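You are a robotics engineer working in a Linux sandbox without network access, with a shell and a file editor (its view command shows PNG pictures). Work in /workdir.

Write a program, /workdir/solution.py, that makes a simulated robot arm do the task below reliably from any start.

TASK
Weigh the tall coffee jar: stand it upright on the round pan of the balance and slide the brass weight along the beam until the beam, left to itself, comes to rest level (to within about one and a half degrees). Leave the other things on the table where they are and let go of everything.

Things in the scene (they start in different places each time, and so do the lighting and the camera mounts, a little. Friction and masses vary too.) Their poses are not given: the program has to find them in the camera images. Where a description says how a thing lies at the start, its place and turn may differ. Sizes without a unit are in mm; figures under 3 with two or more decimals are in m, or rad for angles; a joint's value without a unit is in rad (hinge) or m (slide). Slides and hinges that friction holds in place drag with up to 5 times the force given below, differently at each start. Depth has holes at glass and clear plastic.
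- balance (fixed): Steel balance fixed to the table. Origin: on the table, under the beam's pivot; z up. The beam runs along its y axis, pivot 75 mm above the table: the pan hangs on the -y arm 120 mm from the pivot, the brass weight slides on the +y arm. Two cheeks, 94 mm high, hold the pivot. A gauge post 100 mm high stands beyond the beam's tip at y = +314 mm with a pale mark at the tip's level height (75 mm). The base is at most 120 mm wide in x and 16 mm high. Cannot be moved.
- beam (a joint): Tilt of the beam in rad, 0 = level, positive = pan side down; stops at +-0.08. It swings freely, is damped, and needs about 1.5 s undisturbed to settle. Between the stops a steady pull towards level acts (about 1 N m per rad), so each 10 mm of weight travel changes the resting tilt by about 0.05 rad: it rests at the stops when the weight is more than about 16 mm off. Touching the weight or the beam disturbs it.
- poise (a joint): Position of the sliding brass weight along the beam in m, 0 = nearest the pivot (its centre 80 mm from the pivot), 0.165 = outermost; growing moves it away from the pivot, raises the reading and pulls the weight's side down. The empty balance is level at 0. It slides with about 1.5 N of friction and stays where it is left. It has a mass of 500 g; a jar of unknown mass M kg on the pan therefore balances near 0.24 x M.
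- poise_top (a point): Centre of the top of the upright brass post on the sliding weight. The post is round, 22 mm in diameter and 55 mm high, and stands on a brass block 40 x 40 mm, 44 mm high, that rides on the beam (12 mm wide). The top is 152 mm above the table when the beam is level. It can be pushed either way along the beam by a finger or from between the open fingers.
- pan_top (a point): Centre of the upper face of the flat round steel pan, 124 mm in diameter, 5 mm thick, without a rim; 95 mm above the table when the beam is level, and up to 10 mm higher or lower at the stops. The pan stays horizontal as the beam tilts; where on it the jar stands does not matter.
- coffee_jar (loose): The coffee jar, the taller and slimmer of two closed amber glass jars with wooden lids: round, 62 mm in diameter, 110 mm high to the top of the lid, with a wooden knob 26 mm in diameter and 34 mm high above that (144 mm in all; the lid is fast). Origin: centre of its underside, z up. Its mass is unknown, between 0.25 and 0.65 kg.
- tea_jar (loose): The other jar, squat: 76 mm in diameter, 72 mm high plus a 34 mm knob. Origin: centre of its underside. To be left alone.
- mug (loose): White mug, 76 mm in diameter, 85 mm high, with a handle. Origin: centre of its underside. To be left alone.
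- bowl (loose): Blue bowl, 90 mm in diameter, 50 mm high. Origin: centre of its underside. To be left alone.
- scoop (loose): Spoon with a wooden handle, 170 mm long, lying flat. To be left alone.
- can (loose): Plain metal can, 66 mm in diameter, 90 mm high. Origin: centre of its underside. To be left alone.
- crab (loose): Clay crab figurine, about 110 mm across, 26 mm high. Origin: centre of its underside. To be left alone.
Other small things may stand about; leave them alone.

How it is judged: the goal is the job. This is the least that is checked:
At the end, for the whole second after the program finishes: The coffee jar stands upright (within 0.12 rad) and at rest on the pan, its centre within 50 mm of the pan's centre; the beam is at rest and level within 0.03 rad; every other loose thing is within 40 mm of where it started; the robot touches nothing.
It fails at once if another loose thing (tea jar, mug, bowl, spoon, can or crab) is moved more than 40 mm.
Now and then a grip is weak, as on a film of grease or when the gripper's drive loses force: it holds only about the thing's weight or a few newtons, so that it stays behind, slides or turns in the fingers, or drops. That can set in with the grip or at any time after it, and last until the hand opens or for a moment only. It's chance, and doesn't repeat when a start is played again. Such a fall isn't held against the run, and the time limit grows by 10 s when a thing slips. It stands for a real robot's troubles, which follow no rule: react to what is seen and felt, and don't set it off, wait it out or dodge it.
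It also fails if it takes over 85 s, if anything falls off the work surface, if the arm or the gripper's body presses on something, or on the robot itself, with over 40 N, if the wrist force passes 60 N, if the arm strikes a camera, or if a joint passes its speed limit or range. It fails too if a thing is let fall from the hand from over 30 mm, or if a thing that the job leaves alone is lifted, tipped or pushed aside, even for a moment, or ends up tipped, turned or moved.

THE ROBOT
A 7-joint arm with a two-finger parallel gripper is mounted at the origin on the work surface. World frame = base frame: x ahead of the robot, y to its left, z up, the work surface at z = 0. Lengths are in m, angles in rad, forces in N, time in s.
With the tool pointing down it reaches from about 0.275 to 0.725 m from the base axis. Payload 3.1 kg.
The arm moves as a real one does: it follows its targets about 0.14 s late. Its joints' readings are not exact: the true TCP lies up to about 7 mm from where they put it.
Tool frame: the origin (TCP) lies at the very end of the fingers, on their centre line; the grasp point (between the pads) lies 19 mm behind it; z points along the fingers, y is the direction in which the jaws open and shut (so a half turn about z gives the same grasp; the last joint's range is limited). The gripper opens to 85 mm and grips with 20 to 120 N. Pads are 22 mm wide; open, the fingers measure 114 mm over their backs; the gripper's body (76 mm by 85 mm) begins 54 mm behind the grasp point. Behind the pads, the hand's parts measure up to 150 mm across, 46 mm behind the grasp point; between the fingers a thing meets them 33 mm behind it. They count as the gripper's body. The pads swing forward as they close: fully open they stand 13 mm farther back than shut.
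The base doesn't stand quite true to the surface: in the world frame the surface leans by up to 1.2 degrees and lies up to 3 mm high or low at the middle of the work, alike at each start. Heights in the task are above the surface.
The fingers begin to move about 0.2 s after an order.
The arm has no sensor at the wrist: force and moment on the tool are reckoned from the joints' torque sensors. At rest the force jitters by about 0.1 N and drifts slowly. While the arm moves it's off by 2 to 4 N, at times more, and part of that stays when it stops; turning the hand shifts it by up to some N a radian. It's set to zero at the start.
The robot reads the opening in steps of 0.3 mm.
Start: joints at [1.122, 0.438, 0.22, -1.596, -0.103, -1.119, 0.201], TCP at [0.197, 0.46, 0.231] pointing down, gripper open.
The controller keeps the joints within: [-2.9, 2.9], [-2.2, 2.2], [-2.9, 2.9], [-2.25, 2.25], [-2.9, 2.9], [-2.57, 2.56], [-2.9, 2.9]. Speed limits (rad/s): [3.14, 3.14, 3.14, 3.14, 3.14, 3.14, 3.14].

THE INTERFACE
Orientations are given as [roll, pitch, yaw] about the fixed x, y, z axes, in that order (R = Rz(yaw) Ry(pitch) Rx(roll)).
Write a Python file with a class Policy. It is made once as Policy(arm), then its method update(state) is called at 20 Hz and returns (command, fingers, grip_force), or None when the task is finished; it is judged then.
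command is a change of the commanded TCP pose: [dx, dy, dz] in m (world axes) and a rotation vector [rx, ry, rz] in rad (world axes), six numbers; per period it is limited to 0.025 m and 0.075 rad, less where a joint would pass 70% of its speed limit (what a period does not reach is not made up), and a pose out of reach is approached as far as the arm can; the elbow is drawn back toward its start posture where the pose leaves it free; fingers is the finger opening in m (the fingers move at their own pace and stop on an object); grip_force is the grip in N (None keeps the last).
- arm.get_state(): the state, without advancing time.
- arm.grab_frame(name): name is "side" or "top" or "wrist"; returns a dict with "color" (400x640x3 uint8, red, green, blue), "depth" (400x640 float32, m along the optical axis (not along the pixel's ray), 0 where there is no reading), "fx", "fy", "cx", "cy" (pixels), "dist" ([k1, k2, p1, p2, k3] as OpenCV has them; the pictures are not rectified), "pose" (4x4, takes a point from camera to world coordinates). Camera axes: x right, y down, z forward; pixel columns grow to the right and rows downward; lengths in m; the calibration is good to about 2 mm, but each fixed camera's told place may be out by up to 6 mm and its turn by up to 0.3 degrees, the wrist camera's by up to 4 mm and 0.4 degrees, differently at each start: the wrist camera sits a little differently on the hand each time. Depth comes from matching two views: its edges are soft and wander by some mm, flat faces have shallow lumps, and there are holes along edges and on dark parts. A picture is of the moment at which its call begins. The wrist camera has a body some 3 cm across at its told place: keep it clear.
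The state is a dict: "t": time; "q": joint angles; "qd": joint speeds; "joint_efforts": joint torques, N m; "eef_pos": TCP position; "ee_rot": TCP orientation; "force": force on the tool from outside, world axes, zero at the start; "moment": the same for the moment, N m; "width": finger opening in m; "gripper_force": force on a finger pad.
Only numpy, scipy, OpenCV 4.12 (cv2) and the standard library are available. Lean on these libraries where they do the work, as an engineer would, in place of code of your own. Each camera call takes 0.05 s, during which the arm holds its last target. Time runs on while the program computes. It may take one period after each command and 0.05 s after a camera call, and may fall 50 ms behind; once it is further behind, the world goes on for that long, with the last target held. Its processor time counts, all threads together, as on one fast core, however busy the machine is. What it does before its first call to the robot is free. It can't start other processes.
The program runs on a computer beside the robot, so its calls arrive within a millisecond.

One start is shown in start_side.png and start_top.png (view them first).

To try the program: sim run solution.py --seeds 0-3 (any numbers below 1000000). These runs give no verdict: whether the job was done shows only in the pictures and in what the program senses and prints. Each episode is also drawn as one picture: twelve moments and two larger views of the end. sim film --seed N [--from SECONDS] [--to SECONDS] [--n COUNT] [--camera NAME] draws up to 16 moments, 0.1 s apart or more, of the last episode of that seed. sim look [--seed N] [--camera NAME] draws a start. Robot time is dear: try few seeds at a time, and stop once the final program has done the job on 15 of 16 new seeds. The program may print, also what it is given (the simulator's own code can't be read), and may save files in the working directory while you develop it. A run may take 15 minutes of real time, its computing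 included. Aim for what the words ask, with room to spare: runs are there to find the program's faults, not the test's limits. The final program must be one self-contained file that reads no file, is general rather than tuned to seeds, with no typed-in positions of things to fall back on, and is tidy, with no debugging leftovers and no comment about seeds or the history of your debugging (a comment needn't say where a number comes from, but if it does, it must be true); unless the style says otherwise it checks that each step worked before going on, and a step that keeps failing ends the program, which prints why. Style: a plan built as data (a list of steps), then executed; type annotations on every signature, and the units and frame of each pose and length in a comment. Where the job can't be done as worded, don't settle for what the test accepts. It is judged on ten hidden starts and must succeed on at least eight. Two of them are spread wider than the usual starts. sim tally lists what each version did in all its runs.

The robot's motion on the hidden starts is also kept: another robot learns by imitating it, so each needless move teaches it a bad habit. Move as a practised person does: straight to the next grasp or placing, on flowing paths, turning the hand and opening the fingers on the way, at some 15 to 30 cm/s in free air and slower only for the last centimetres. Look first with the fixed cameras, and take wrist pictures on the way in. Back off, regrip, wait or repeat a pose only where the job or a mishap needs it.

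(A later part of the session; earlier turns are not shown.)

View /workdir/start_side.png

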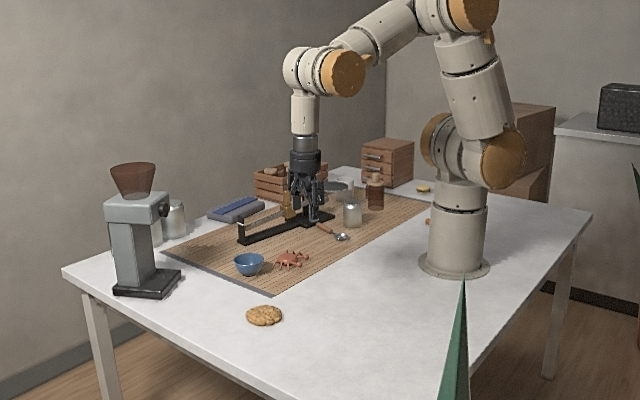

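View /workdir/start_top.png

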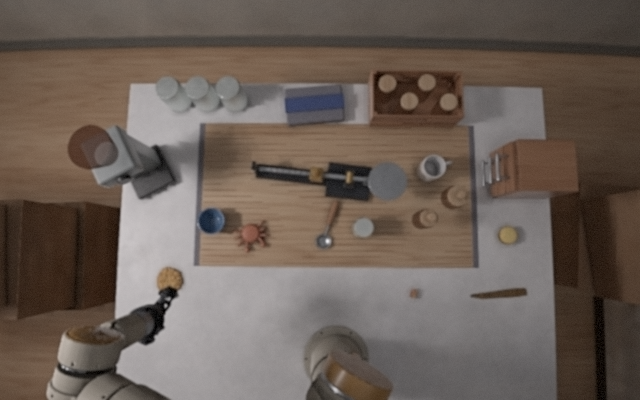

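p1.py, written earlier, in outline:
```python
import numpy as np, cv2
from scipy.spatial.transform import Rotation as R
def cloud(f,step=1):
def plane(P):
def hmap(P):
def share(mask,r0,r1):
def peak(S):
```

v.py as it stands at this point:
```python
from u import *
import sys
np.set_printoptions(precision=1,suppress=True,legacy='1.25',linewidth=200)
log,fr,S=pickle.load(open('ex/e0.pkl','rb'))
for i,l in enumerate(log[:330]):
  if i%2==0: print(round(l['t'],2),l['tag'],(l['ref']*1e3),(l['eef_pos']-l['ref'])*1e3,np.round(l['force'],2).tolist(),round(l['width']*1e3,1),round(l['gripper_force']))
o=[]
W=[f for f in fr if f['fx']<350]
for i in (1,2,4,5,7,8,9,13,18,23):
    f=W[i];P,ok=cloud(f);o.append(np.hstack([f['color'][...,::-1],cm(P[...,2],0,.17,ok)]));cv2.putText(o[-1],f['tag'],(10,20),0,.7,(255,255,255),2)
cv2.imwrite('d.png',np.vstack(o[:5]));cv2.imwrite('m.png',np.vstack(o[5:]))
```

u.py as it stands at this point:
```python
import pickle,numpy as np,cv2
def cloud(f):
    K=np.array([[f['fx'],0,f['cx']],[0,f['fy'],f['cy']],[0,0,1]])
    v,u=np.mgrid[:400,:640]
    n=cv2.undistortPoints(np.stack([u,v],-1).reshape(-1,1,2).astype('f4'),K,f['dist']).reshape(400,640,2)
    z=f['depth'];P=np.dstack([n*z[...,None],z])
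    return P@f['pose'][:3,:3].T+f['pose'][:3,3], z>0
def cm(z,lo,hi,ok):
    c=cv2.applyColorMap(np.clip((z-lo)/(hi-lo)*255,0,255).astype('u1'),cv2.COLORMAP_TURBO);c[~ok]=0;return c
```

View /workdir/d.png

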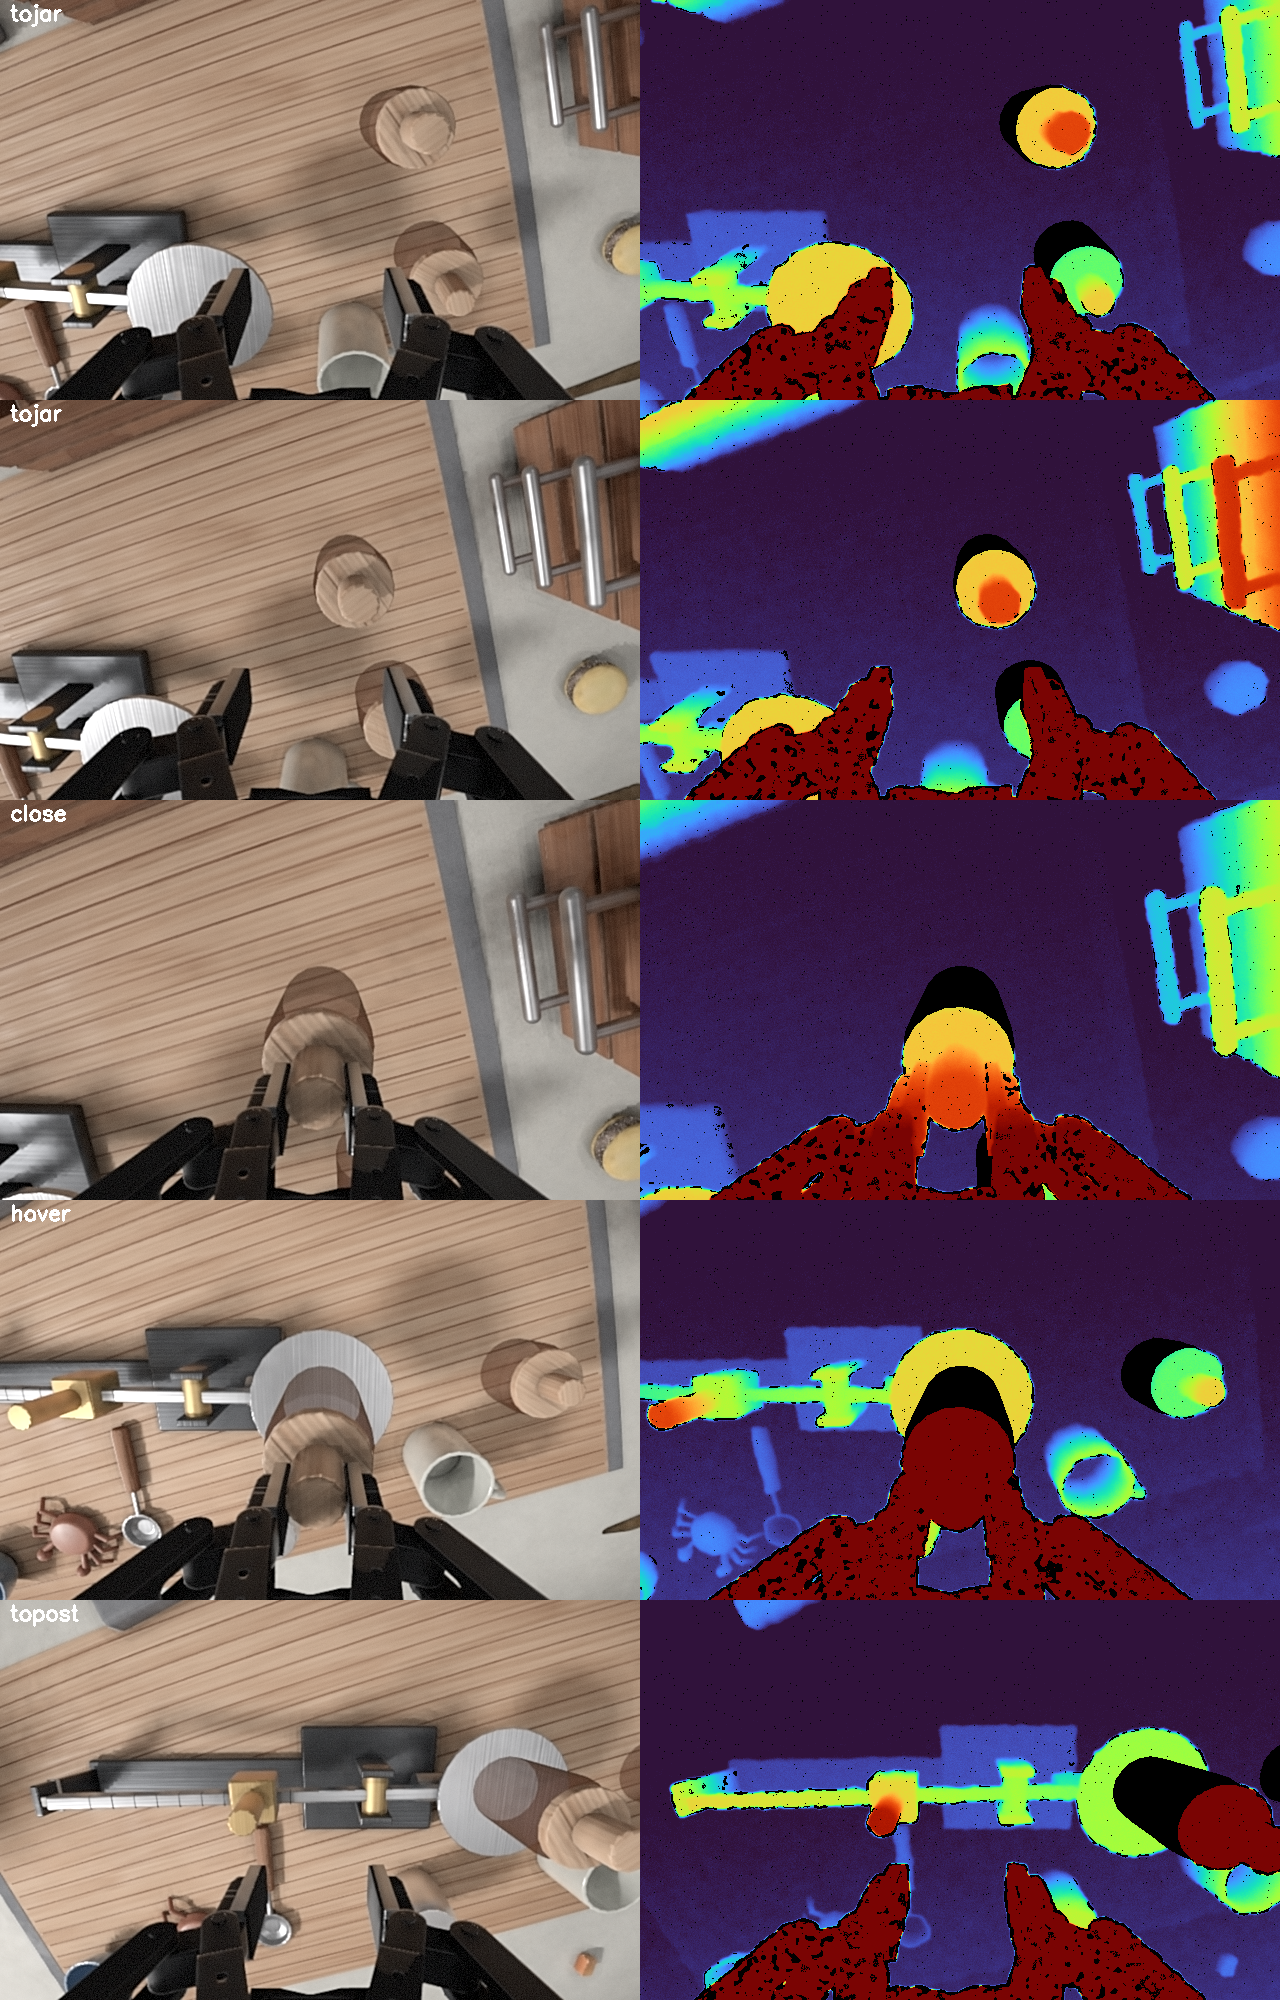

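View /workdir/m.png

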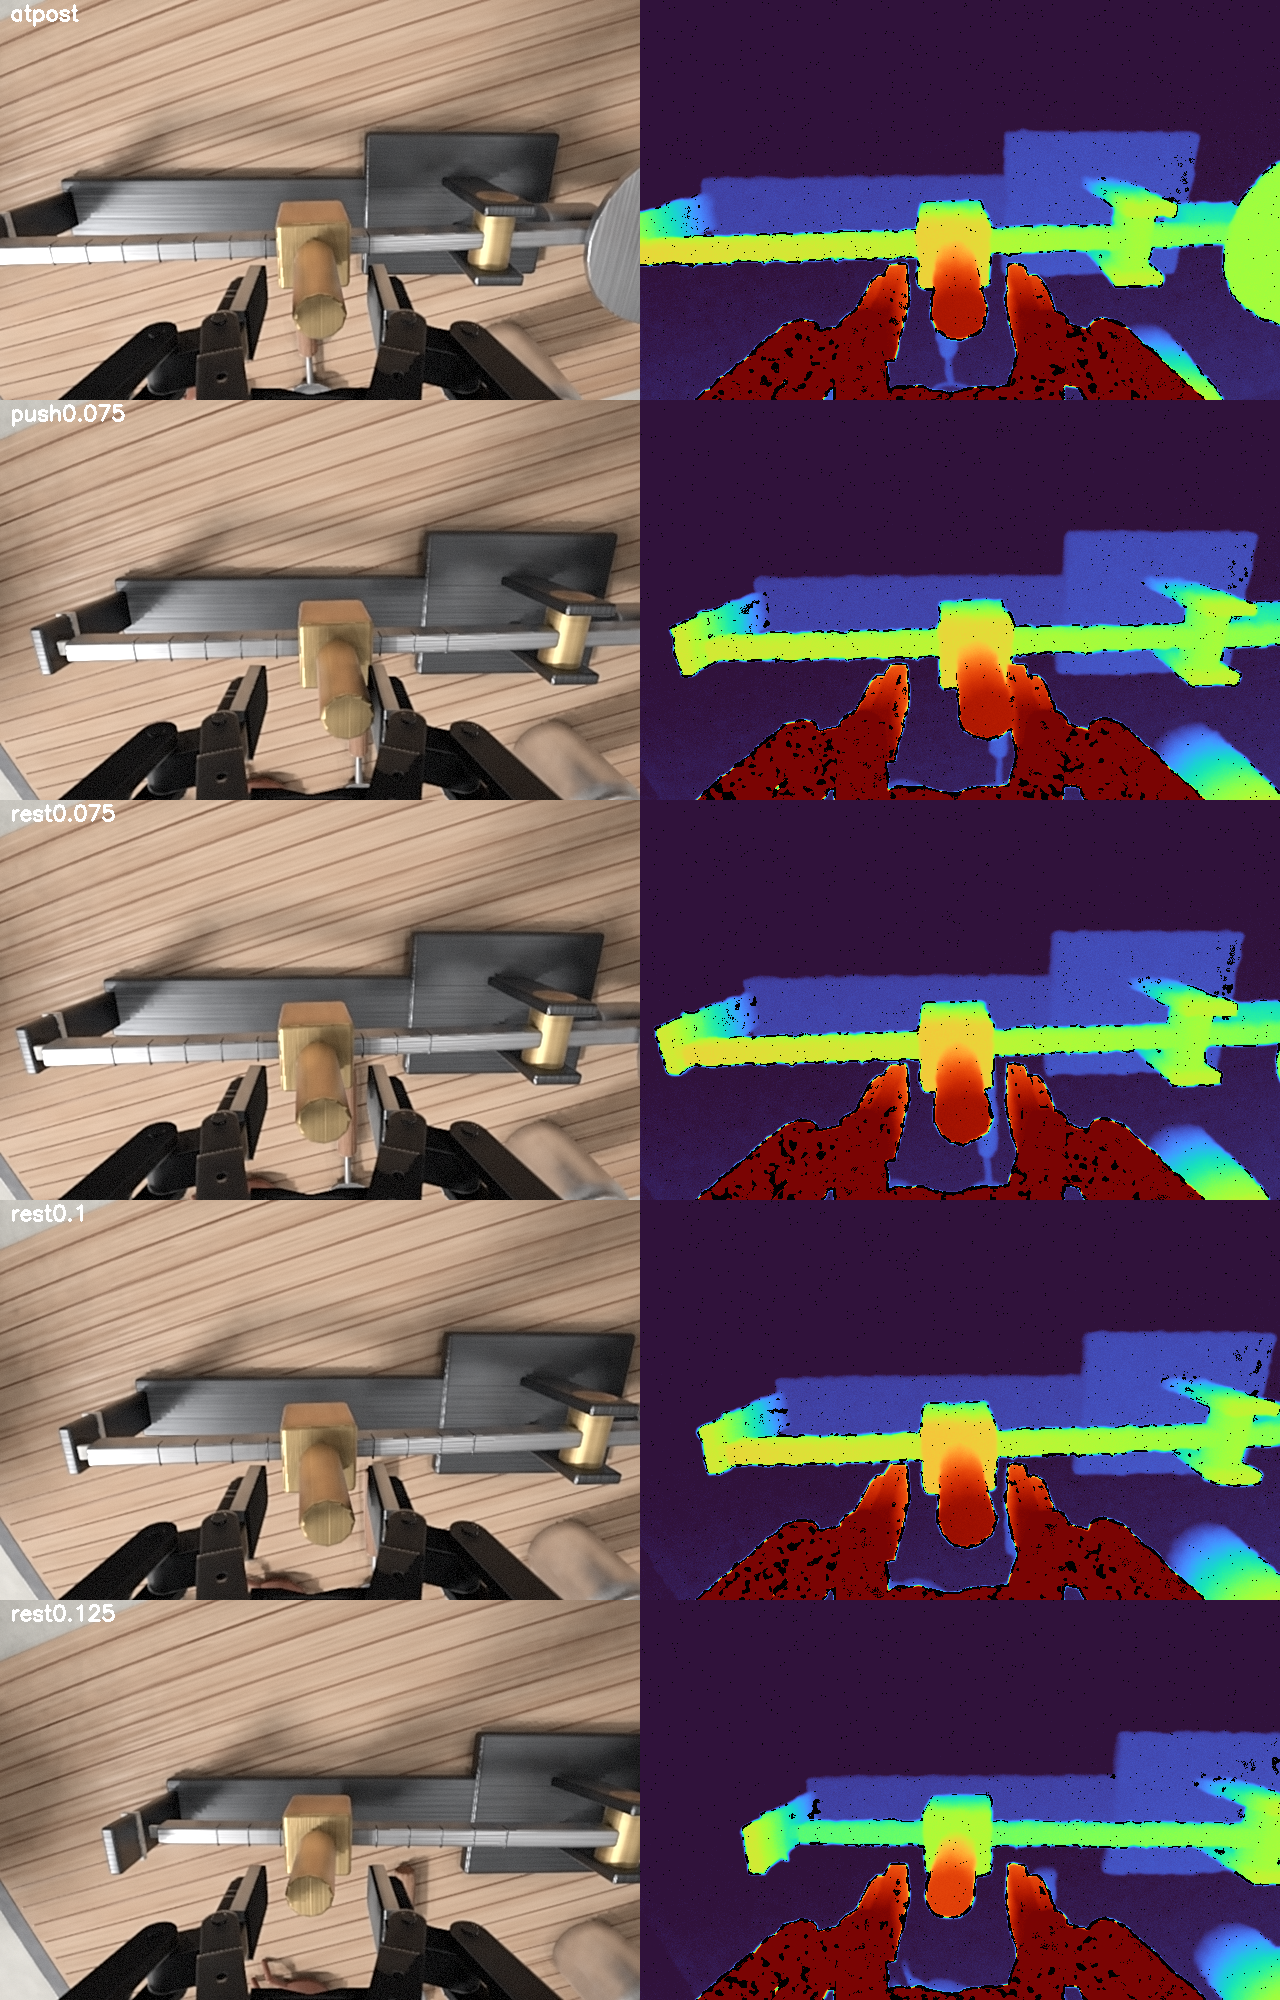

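```bash
cd /workdir; cat > v.py <<'E'
from p1 import *
import pickle,time
np.set_printoptions(precision=4,suppress=True,legacy='1.25',linewidth=200)
def tplane(P,c):
    h=P[:,2]-P[:,:2]@c[:2]-c[2];Q=P[abs(h)<.025];h=h[abs(h)<.025]
    A=np.c_[Q[:,:2],np.ones(len(Q))];w=abs(h-np.median(h))<.005
    for t in(.003,.002,.0015,.001,.001):
        c=np.linalg.lstsq(A[w],Q[w,2],rcond=None)[0];w=abs(A@c-Q[:,2])<t
    return c,w.mean()
for e in (0,1):
  log,fr,S=pickle.load(open(f'ex/e{e}.pkl','rb'))
  for tag in('tojar','carry','hover','topost'):
    F=np.array([l['force'][2] for l in log if l['tag']==tag]);print(tag,F.mean().round(2),F[-25:].mean().round(2),F.std().round(2))
  u=S['u'];o=None
  for f in fr:
    if f['fx']>350 or f['tag']=='':continue
    t=time.time();P=cloud(f,2);c,sh=tplane(P,S['c']);h=P[:,2]-P[:,:2]@c[:2]-c[2]
    n=np.array([-c[0],-c[1],1]);xy=P[:,:2]-h[:,None]*n[:2]
    if f['tag'] in('tojar','close'):
        m=np.linalg.norm(xy-S['jar'],axis=1)<.04
        hh=np.histogram(h[m],np.arange(.1,.16,.001))[0];print(f['tag'],c,sh,'lid',.1005+hh[:20].argmax()*.001,'knob',.1305+hh[30:].argmax()*.001);continue
    if f['tag'] in('hover','open'):
        m=(np.linalg.norm(xy-S['pan'],axis=1)<.06)&(h>.07)&(h<.11);print(f['tag'],c,'pan',np.median(h[m]));continue
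    if o is None:o=S['pan']+.12*u
    for band in(.025,.01,.008):
        v=np.array([-u[1],u[0]]);al=(xy-o)@u;ac=(xy-o)@v
        tcp=(f['st']['eef_pos'][:2]-o)@u if f['tag']!='topost' else S['r']
        m=(abs(ac)<band)&(al>-.04)&(al<.285)&(abs(al)>.025)&(abs(al-tcp)>.04)&(abs(h-.08)<.008+.09*abs(al))
        k=np.polyfit(al[m],ac[m],1);o=o+v*k[1];u=u+v*k[0];u/=np.linalg.norm(u)
    v=np.array([-u[1],u[0]]);al=(xy-o)@u;ac=(xy-o)@v
    m&=abs(ac)<.003
    for t_ in(.004,.002,.002):
        k=np.polyfit(al[m],h[m],1);m&=abs(h-np.polyval(k,al))<t_
    ch=(abs(al)<.035)&(abs(ac)>.01)&(abs(ac)<.035)&(h>.087)&(h<.1)
    piv=np.median(al[ch]) if ch.sum()>20 else np.nan
    b=(abs(ac)<.018)&(al>.075)&(al<.28)&(abs(h-.012)<.008);kb=np.polyfit(al[b],h[b],1)
    top=.152+k[0]*tcp;pm=(abs(al-tcp)<.02)&(abs(ac)<.016)&(abs(h-top)<.008)
    ht=np.percentile(h[pm],70);pm&=abs(h-ht)<.003
    pa=np.median(al[pm]);print(f['tag'],round(f['st']['t'],2),'c',c,'tilt',k,m.sum(),'base',kb,'piv',round(piv,4),'yaw',round(np.arctan2(-u[0],u[1]),3),'post',np.array([pa,np.median(ac[pm]),ht-k[0]*pa,pa+.077*k[0]-.08,pa-tcp]),round(time.time()-t,3))
E
python3 v.py
```

```text
tojar -1.08 -1.02 0.95
carry -5.35 -5.32 0.9
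hover -5.14 -5.14 0.43
topost -0.69 -0.78 0.83
tojar [-0.0173  0.0083  0.0135] 0.6371024270568649 lid 0.10850000000000001 knob 0.14250000000000002
tojar [-0.0163  0.0092  0.014 ] 0.6505457326257734 lid 0.10850000000000001 knob 0.14250000000000002
tojar [-0.0153  0.01    0.0143] 0.6918288793577477 lid 0.10850000000000001 knob 0.14250000000000002
close [-0.015   0.0097  0.0141] 0.684415443175639 lid 0.10850000000000001 knob 0.14250000000000002
hover [-0.0176  0.0051  0.0116] pan 0.10311053149021082
open [-0.0179  0.0049  0.0119] pan 0.08355512036568113
topost 13.93 c [-0.0192  0.0021  0.0112] tilt [0.0802 0.0818] 326 base [0.0008 0.0124] piv -0.0015 yaw -0.292 post [ 0.1038 -0.0005  0.1512  0.0299 -0.0141] 0.029
atpost 15.32 c [-0.0206  0.0018  0.0121] tilt [0.0815 0.0817] 863 base [-0.0011  0.0126] piv -0.0025 yaw -0.294 post [ 0.1024  0.0002  0.1511  0.0287 -0.0039] 0.03
push0.075 16.32 c [-0.0208  0.0012  0.012 ] tilt [0.0584 0.0815] 841 base [-0.0004  0.0124] piv -0.002 yaw -0.295 post [ 0.1398  0.      0.1508  0.0643 -0.0131] 0.027
rest0.075 16.93 c [-0.0207  0.0013  0.012 ] tilt [0.0812 0.0816] 856 base [-0.0003  0.0123] piv -0.0013 yaw -0.296 post [ 0.137   0.0003  0.1511  0.0632 -0.0078] 0.026
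rest0.075 17.27 c [-0.0208  0.0013  0.012 ] tilt [0.0807 0.0816] 846 base [-0.0002  0.0123] piv -0.0004 yaw -0.295 post [ 0.1364  0.0005  0.1511  0.0626 -0.007 ] 0.023
rest0.075 17.62 c [-0.0208  0.0014  0.012 ] tilt [0.0806 0.0817] 840 base [-0.0002  0.0124] piv -0.0016 yaw -0.295 post [ 0.1365  0.0002  0.1512  0.0627 -0.0063] 0.025
rest0.075 17.98 c [-0.0207  0.0013  0.012 ] tilt [0.0812 0.0816] 852 base [-0.0003  0.0123] piv -0.0017 yaw -0.295 post [ 0.1367  0.0003  0.1511  0.0629 -0.0055] 0.034
push0.1 18.82 c [-0.0209  0.0009  0.0119] tilt [0.0542 0.0814] 743 base [0.0001 0.0123] piv -0.0 yaw -0.295 post [ 0.1648  0.0004  0.1508  0.0889 -0.0134] 0.032
rest0.1 19.43 c [-0.0209  0.0009  0.012 ] tilt [0.0795 0.0816] 820 base [0.0001 0.0123] piv -0.0015 yaw -0.295 post [ 0.1612  0.0007  0.151   0.0873 -0.0086] 0.028
rest0.1 19.77 c [-0.021   0.0011  0.012 ] tilt [0.08   0.0816] 830 base [0.0006 0.0122] piv -0.0018 yaw -0.295 post [ 0.1613  0.0005  0.151   0.0875 -0.0072] 0.029
rest0.1 20.12 c [-0.0208  0.001   0.0119] tilt [0.0799 0.0816] 821 base [-0.0004  0.0123] piv -0.0016 yaw -0.295 post [ 0.1611  0.0006  0.1512  0.0872 -0.0071] 0.027
rest0.1 20.48 c [-0.0208  0.001   0.0119] tilt [0.0807 0.0816] 825 base [-0.      0.0123] piv -0.0016 yaw -0.295 post [ 0.1609  0.0004  0.151   0.0871 -0.0071] 0.033
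push0.125 21.32 c [-0.0208  0.0006  0.0118] tilt [0.0563 0.0814] 726 base [0.0001 0.0123] piv 0.0074 yaw -0.294 post [ 0.189   0.0001  0.1508  0.1133 -0.0133] 0.024
rest0.125 21.93 c [-0.0208  0.0007  0.0118] tilt [-0.0199  0.0812] 665 base [0.0007 0.0123] piv 0.0067 yaw -0.295 post [ 0.1926  0.0004  0.1504  0.1111 -0.002 ] 0.024
rest0.125 22.27 c [-0.0209  0.0007  0.0119] tilt [-0.0342  0.0811] 682 base [0.0016 0.0121] piv 0.0066 yaw -0.295 post [0.1935 0.0005 0.1503 0.1108 0.    ] 0.024
rest0.125 22.62 c [-0.0209  0.0007  0.0119] tilt [-0.03    0.0811] 673 base [0.0006 0.0123] piv 0.0064 yaw -0.295 post [ 0.1933  0.0005  0.1503  0.111  -0.    ] 0.026
rest0.125 22.98 c [-0.0209  0.0007  0.0119] tilt [-0.0289  0.0811] 680 base [0.0011 0.0121] piv 0.0068 yaw -0.296 post [ 0.1932  0.0005  0.1502  0.111  -0.0001] 0.024
push0.15 23.82 c [-0.0209  0.0002  0.0118] tilt [-0.0392  0.0812] 656 base [0.0011 0.0121] piv nan yaw -0.298 post [ 0.2145  0.0005  0.1505  0.1315 -0.0132] 0.028
rest0.15 24.43 c [-0.0209  0.0003  0.0118] tilt [-0.0813  0.081 ] 648 base [0.0017 0.0121] piv nan yaw -0.297 post [ 0.2154  0.0001  0.1505  0.1292 -0.0042] 0.024
rest0.15 24.77 c [-0.0208  0.0003  0.0118] tilt [-0.0814  0.0811] 653 base [0.0017 0.0121] piv nan yaw -0.298 post [ 0.2152  0.0003  0.1504  0.1289 -0.0033] 0.025
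rest0.15 25.12 c [-0.0208  0.0003  0.0117] tilt [-0.0814  0.0811] 635 base [0.0018 0.0122] piv nan yaw -0.297 post [ 0.2152  0.0005  0.1504  0.1289 -0.0032] 0.024
rest0.15 25.48 c [-0.0209  0.0003  0.0118] tilt [-0.0809  0.081 ] 642 base [0.0023 0.0121] piv nan yaw -0.297 post [ 0.2151  0.0002  0.1504  0.1289 -0.0033] 0.025
tojar -0.31 -0.81 1.15
carry -0.19 -0.19 0.5
hover 0.35 0.35 0.38
topost 0.36 0.02 1.13
tojar [-0.0172 -0.0015  0.0086] 0.6300899569770979 lid 0.10850000000000001 knob 0.14250000000000002
tojar [-0.0177 -0.0002  0.0093] 0.6522024367385192 lid 0.10850000000000001 knob 0.14250000000000002
tojar [-0.0211  0.0007  0.0119] 0.7304321125502456 lid 0.10850000000000001 knob 0.14250000000000002
close [-0.0208  0.0007  0.0118] 0.7225591098748262 lid 0.10850000000000001 knob 0.14250000000000002
hover [-0.0217 -0.0004  0.0119] pan 0.10319488759739634
open [-0.022  -0.0004  0.0123] pan 0.1031880896724139
topost 12.93 c [-0.022  -0.0032  0.0115] tilt [-0.0789  0.0808] 277 base [-0.0038  0.0135] piv -0.0072 yaw -0.018 post [ 0.1021 -0.0006  0.1501  0.016  -0.0049] 0.025
atpost 14.38 c [-0.0229 -0.0036  0.0125] tilt [-0.0804  0.0809] 760 base [-0.0013  0.0127] piv -0.0053 yaw -0.019 post [ 0.1022  0.0002  0.1504  0.016  -0.003 ] 0.023
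push0.075 15.53 c [-0.0228 -0.0045  0.0125] tilt [-0.0769  0.0808] 734 base [-0.0005  0.0125] piv -0.0 yaw -0.02 post [ 0.1578  0.0002  0.1503  0.0718 -0.0086] 0.027
rest0.075 16.13 c [-0.023  -0.0043  0.0126] tilt [-0.0818  0.0807] 757 base [0.0003 0.0123] piv -0.0042 yaw -0.019 post [0.1576 0.     0.1502 0.0713 0.0034] 0.025
rest0.075 16.48 c [-0.0229 -0.0043  0.0125] tilt [-0.0819  0.0807] 755 base [0.0002 0.0124] piv -0.0047 yaw -0.019 post [ 0.1576 -0.0001  0.1502  0.0713  0.0044] 0.026
rest0.075 16.83 c [-0.0229 -0.0044  0.0126] tilt [-0.0816  0.0807] 749 base [-0.0004  0.0125] piv -0.0043 yaw -0.019 post [0.1577 0.     0.1502 0.0715 0.005 ] 0.025
rest0.075 17.18 c [-0.0229 -0.0043  0.0126] tilt [-0.0819  0.0808] 756 base [-0.0009  0.0126] piv -0.0047 yaw -0.018 post [0.1579 0.0001 0.1502 0.0716 0.0056] 0.026
push0.1 18.03 c [-0.0223 -0.005   0.0123] tilt [-0.0842  0.0808] 736 base [0.0009 0.0123] piv nan yaw -0.02 post [ 0.1807  0.0001  0.1503  0.0942 -0.0095] 0.025
rest0.1 18.63 c [-0.0227 -0.0048  0.0124] tilt [-0.0826  0.0808] 733 base [0.0003 0.0124] piv 0.0033 yaw -0.02 post [0.1805 0.0001 0.1502 0.0941 0.0011] 0.026
rest0.1 18.98 c [-0.0228 -0.0047  0.0125] tilt [-0.0835  0.0809] 744 base [0.0003 0.0123] piv 0.0032 yaw -0.02 post [0.1802 0.0003 0.1502 0.0938 0.0019] 0.027
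rest0.1 19.33 c [-0.0227 -0.0048  0.0125] tilt [-0.0828  0.0808] 755 base [0.0007 0.0123] piv 0.0037 yaw -0.02 post [0.1802 0.0002 0.1503 0.0938 0.0021] 0.031
rest0.1 19.68 c [-0.0227 -0.0047  0.0125] tilt [-0.0824  0.0807] 743 base [-0.0004  0.0124] piv 0.0039 yaw -0.02 post [0.1805 0.0001 0.1502 0.0942 0.0026] 0.034
push0.125 20.53 c [-0.0214 -0.006   0.0119] tilt [-0.0846  0.0807] 749 base [0.0012 0.0123] piv nan yaw -0.019 post [ 0.2054  0.      0.1503  0.1188 -0.0097] 0.028
rest0.125 21.13 c [-0.0221 -0.0054  0.0122] tilt [-0.0837  0.0808] 744 base [-0.0002  0.0125] piv nan yaw -0.021 post [0.2048 0.     0.1503 0.1183 0.0004] 0.027
rest0.125 21.48 c [-0.022  -0.0054  0.0121] tilt [-0.0835  0.0808] 751 base [0.0006 0.0124] piv nan yaw -0.021 post [0.2053 0.0001 0.1503 0.1188 0.0019] 0.029
rest0.125 21.83 c [-0.0219 -0.0054  0.0121] tilt [-0.0835  0.0808] 759 base [0.0009 0.0123] piv nan yaw -0.021 post [ 0.2051 -0.0001  0.1503  0.1187  0.0019] 0.034
rest0.125 22.18 c [-0.022  -0.0055  0.0121] tilt [-0.083   0.0807] 741 base [0.0011 0.0123] piv nan yaw -0.019 post [ 0.205  -0.0001  0.1502  0.1187  0.0019] 0.04
push0.15 23.03 c [-0.021  -0.0072  0.0118] tilt [-0.0846  0.0806] 654 base [0.0022 0.0121] piv nan yaw -0.02 post [ 0.2295  0.0002  0.1502  0.143  -0.0105] 0.042
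rest0.15 23.63 c [-0.0212 -0.0067  0.0118] tilt [-0.0835  0.0807] 697 base [0.002  0.0122] piv nan yaw -0.019 post [0.2297 0.     0.1502 0.1433 0.0003] 0.041
rest0.15 23.98 c [-0.021  -0.0067  0.0118] tilt [-0.0833  0.0807] 700 base [0.0026 0.0121] piv nan yaw -0.02 post [ 0.2295 -0.      0.1501  0.1431  0.0012] 0.042
rest0.15 24.33 c [-0.0211 -0.0067  0.0118] tilt [-0.083   0.0806] 696 base [0.0028 0.012 ] piv nan yaw -0.02 post [0.2294 0.     0.1501 0.143  0.0012] 0.038
rest0.15 24.68 c [-0.0211 -0.0067  0.0118] tilt [-0.0834  0.0807] 687 base [0.0024 0.0121] piv nan yaw -0.019 post [0.2301 0.0001 0.1502 0.1437 0.0019] 0.036
```

```bash
cd /workdir; cat > v.py <<'E'
from u import *
np.set_printoptions(precision=1,suppress=True,legacy='1.25',linewidth=200)
log,fr,S=pickle.load(open('ex/e1.pkl','rb'))
for i,l in enumerate(log):
  if l['tag'] in('close','lift') or (l['tag']=='carry' and i%3==0): print(round(l['t'],2),l['tag'],(l['eef_pos']*1e3),np.round(l['force'],2).tolist(),round(l['width']*1e3,1),round(l['gripper_force']))
E
python3 v.py; sim film --seed 1 --from 4 --to 7 --n 12 --camera wrist
```

```text
4.18 close [ 455.1 -130.5  115.7] [-2.33, 2.95, -2.39] 60.1 0
4.28 close [ 455.6 -130.6  116.6] [-2.89, 3.02, -2.4] 60.1 0
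4.33 close [ 455.8 -130.6  116.9] [-3.05, 3.06, -2.23] 60.1 0
4.38 close [ 455.9 -130.7  117.2] [-3.33, 3.25, -2.74] 60.1 0
4.43 close [ 456.  -130.7  117.3] [-3.44, 2.84, -2.76] 60.1 0
4.48 close [ 456.  -130.7  117.4] [-3.48, 2.65, -2.9] 54.2 0
4.53 close [ 456.1 -130.6  117.5] [-3.52, 2.72, -3.1] 46.8 0
4.58 close [ 456.1 -130.6  117.5] [-3.43, 2.75, -2.86] 39.4 0
4.63 close [ 456.1 -130.9  117.6] [-3.44, 1.37, -1.43] 31.7 1
4.68 close [ 456.2 -131.   117.8] [-3.98, 7.05, 18.9] 24.6 48
4.73 close [ 456.5 -130.9  117.9] [-3.69, 1.62, 0.26] 24.3 59
4.78 close [ 456.5 -131.   117.9] [-3.26, 2.41, 0.87] 24.3 59
4.83 close [ 456.5 -130.9  117.9] [-3.21, 1.85, 1.62] 24.3 59
4.88 close [ 456.4 -130.9  117.8] [-2.96, 1.77, 0.42] 24.3 60
4.93 close [ 456.3 -130.8  117.8] [-2.93, 2.65, -0.26] 24.9 32
4.98 close [ 456.1 -130.6  117.5] [-3.13, 1.13, -1.22] 25.6 10
5.03 close [ 456.  -130.6  117.5] [-2.68, 1.69, -1.5] 25.6 7
5.08 close [ 456.  -130.6  117.5] [-2.81, 1.83, -1.42] 25.6 7
5.13 close [ 456.  -130.6  117.5] [-2.52, 1.84, -1.99] 25.6 7
5.18 close [ 456.  -130.6  117.5] [-2.81, 1.85, -2.14] 25.6 7
5.23 close [ 456.  -130.6  117.5] [-2.8, 1.96, -2.29] 25.6 7
5.28 close [ 456.  -130.6  117.5] [-2.87, 2.0, -2.59] 25.6 7
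5.33 close [ 456.  -130.6  117.5] [-2.99, 2.16, -2.5] 25.6 7
5.38 lift [ 456.  -130.6  117.5] [-3.01, 2.0, -2.12] 25.6 7
5.48 lift [ 456.  -130.6  117.6] [-3.1, 2.25, -2.51] 25.6 7
5.53 lift [ 456.  -130.6  117.7] [-3.2, 2.08, -2.52] 25.6 7
5.58 lift [ 456.6 -130.6  118.7] [-3.27, 1.82, -2.71] 25.6 7
5.63 lift [ 455.8 -130.4  121.4] [-2.57, 0.71, -2.25] 25.6 6
5.68 lift [ 453.  -130.   125.9] [-4.38, 1.77, -2.42] 25.6 5
5.73 lift [ 452.4 -130.   133.2] [-3.43, 1.73, -0.45] 25.6 4
5.78 lift [ 453.3 -130.   142.4] [-2.28, -0.12, -0.84] 25.3 5
5.83 lift [ 454.1 -130.2  152.4] [-1.85, 0.89, -0.57] 18.2 0
5.88 lift [ 454.5 -130.4  162.6] [-3.31, 1.42, -0.78] 10.2 0
5.93 lift [ 454.6 -130.4  172.7] [-3.12, 2.33, -0.13] 2.2 0
5.98 lift [ 454.6 -130.4  182.7] [-5.53, 0.53, -0.47] 0.0 0
6.03 lift [ 454.6 -130.4  192.7] [-2.48, 0.2, 0.65] 0.0 0
6.08 lift [ 454.6 -130.5  202.6] [-1.17, 0.91, 0.86] 0.0 0
6.13 carry [ 454.7 -130.5  212.4] [-2.88, 1.56, -1.09] 0.0 0
6.28 carry [ 456.2 -130.4  236.7] [-5.27, 1.56, -1.03] 0.0 0
6.43 carry [ 467.6 -125.9  250.8] [-4.13, 2.52, -0.84] 0.0 0
6.58 carry [ 491.1 -117.9  253.9] [-1.47, 1.44, -0.1] 0.0 0
6.73 carry [ 517.5 -105.1  250.4] [-2.57, 0.6, -0.21] 0.0 0
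6.88 carry [543.4 -93.  247.4] [-1.2, 2.15, -0.64] 0.0 0
7.03 carry [561.3 -84.3 245. ] [-0.02, 0.62, -0.49] 0.0 0
picture: /workdir/pics/part_0_1.png
```

```bash
cd /workdir; cat > k.py <<'E'
import pickle,numpy as np
from scipy.spatial.transform import Rotation as R
from scipy.optimize import least_squares
import itertools
L=pickle.load(open('ex/e0.pkl','rb'))[0][::4]+pickle.load(open('ex/e1.pkl','rb'))[0][::4]
q=np.array([l['q'] for l in L]);p=np.array([l['eef_pos'] for l in L]);r=R.from_euler('xyz',[l['ee_rot'] for l in L])
print(q.min(0).round(2),q.max(0).round(2))
def rots(q,s):
    o=[R.identity(len(q))]
    for i,a in enumerate('zyzyzyz'):o.append(o[-1]*R.from_euler(a,s[i]*q[:,i]))
    return o
res=[]
for s in itertools.product((1,-1),repeat=7):
    d=rots(q,s)[-1].inv()*r;m=d.mean();res.append(((m.inv()*d).magnitude().max(),s,m.as_euler('xyz').round(3)))
res.sort(key=lambda a:a[0]);print(res[:3])
o=rots(q,res[0][1])
for cols in ([(0,2),(2,2),(4,2),(6,2)],[(0,2),(2,2),(4,2),(6,2),(3,0),(4,0),(2,1),(4,1),(5,1),(1,0)]):
  A=np.stack([o[i].as_matrix()[:,:,j].ravel() for i,j in cols],1);x=np.linalg.lstsq(A,p.ravel(),rcond=None)[0];print(x.round(4),abs(A@x-p.ravel()).max())
E
python3 k.py
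```

```text
[-0.61  0.29 -0.19 -1.91 -0.46 -1.66 -0.18] [ 1.12  1.04  0.58 -0.62  0.08 -0.78  0.87]
[(np.float64(8.443912585228611e-16), (1, 1, 1, -1, 1, -1, 1), array([0.   , 0.   , 3.141])), (np.float64(0.02491091615310615), (1, -1, 1, 1, 1, 1, 1), array([-1.000e-03,  1.200e-02,  3.141e+00])), (np.float64(0.6798638567131257), (1, 1, 1, -1, -1, -1, 1), array([-0.311,  0.137,  2.964]))]
[2.84   0.5507 0.2521 2.9857] 0.06934020535637248
[ 0.366   0.4167  0.3268  0.3603  0.      0.      0.1194 -0.0993 -0.074
  0.    ] 1.1102230246251565e-15
```

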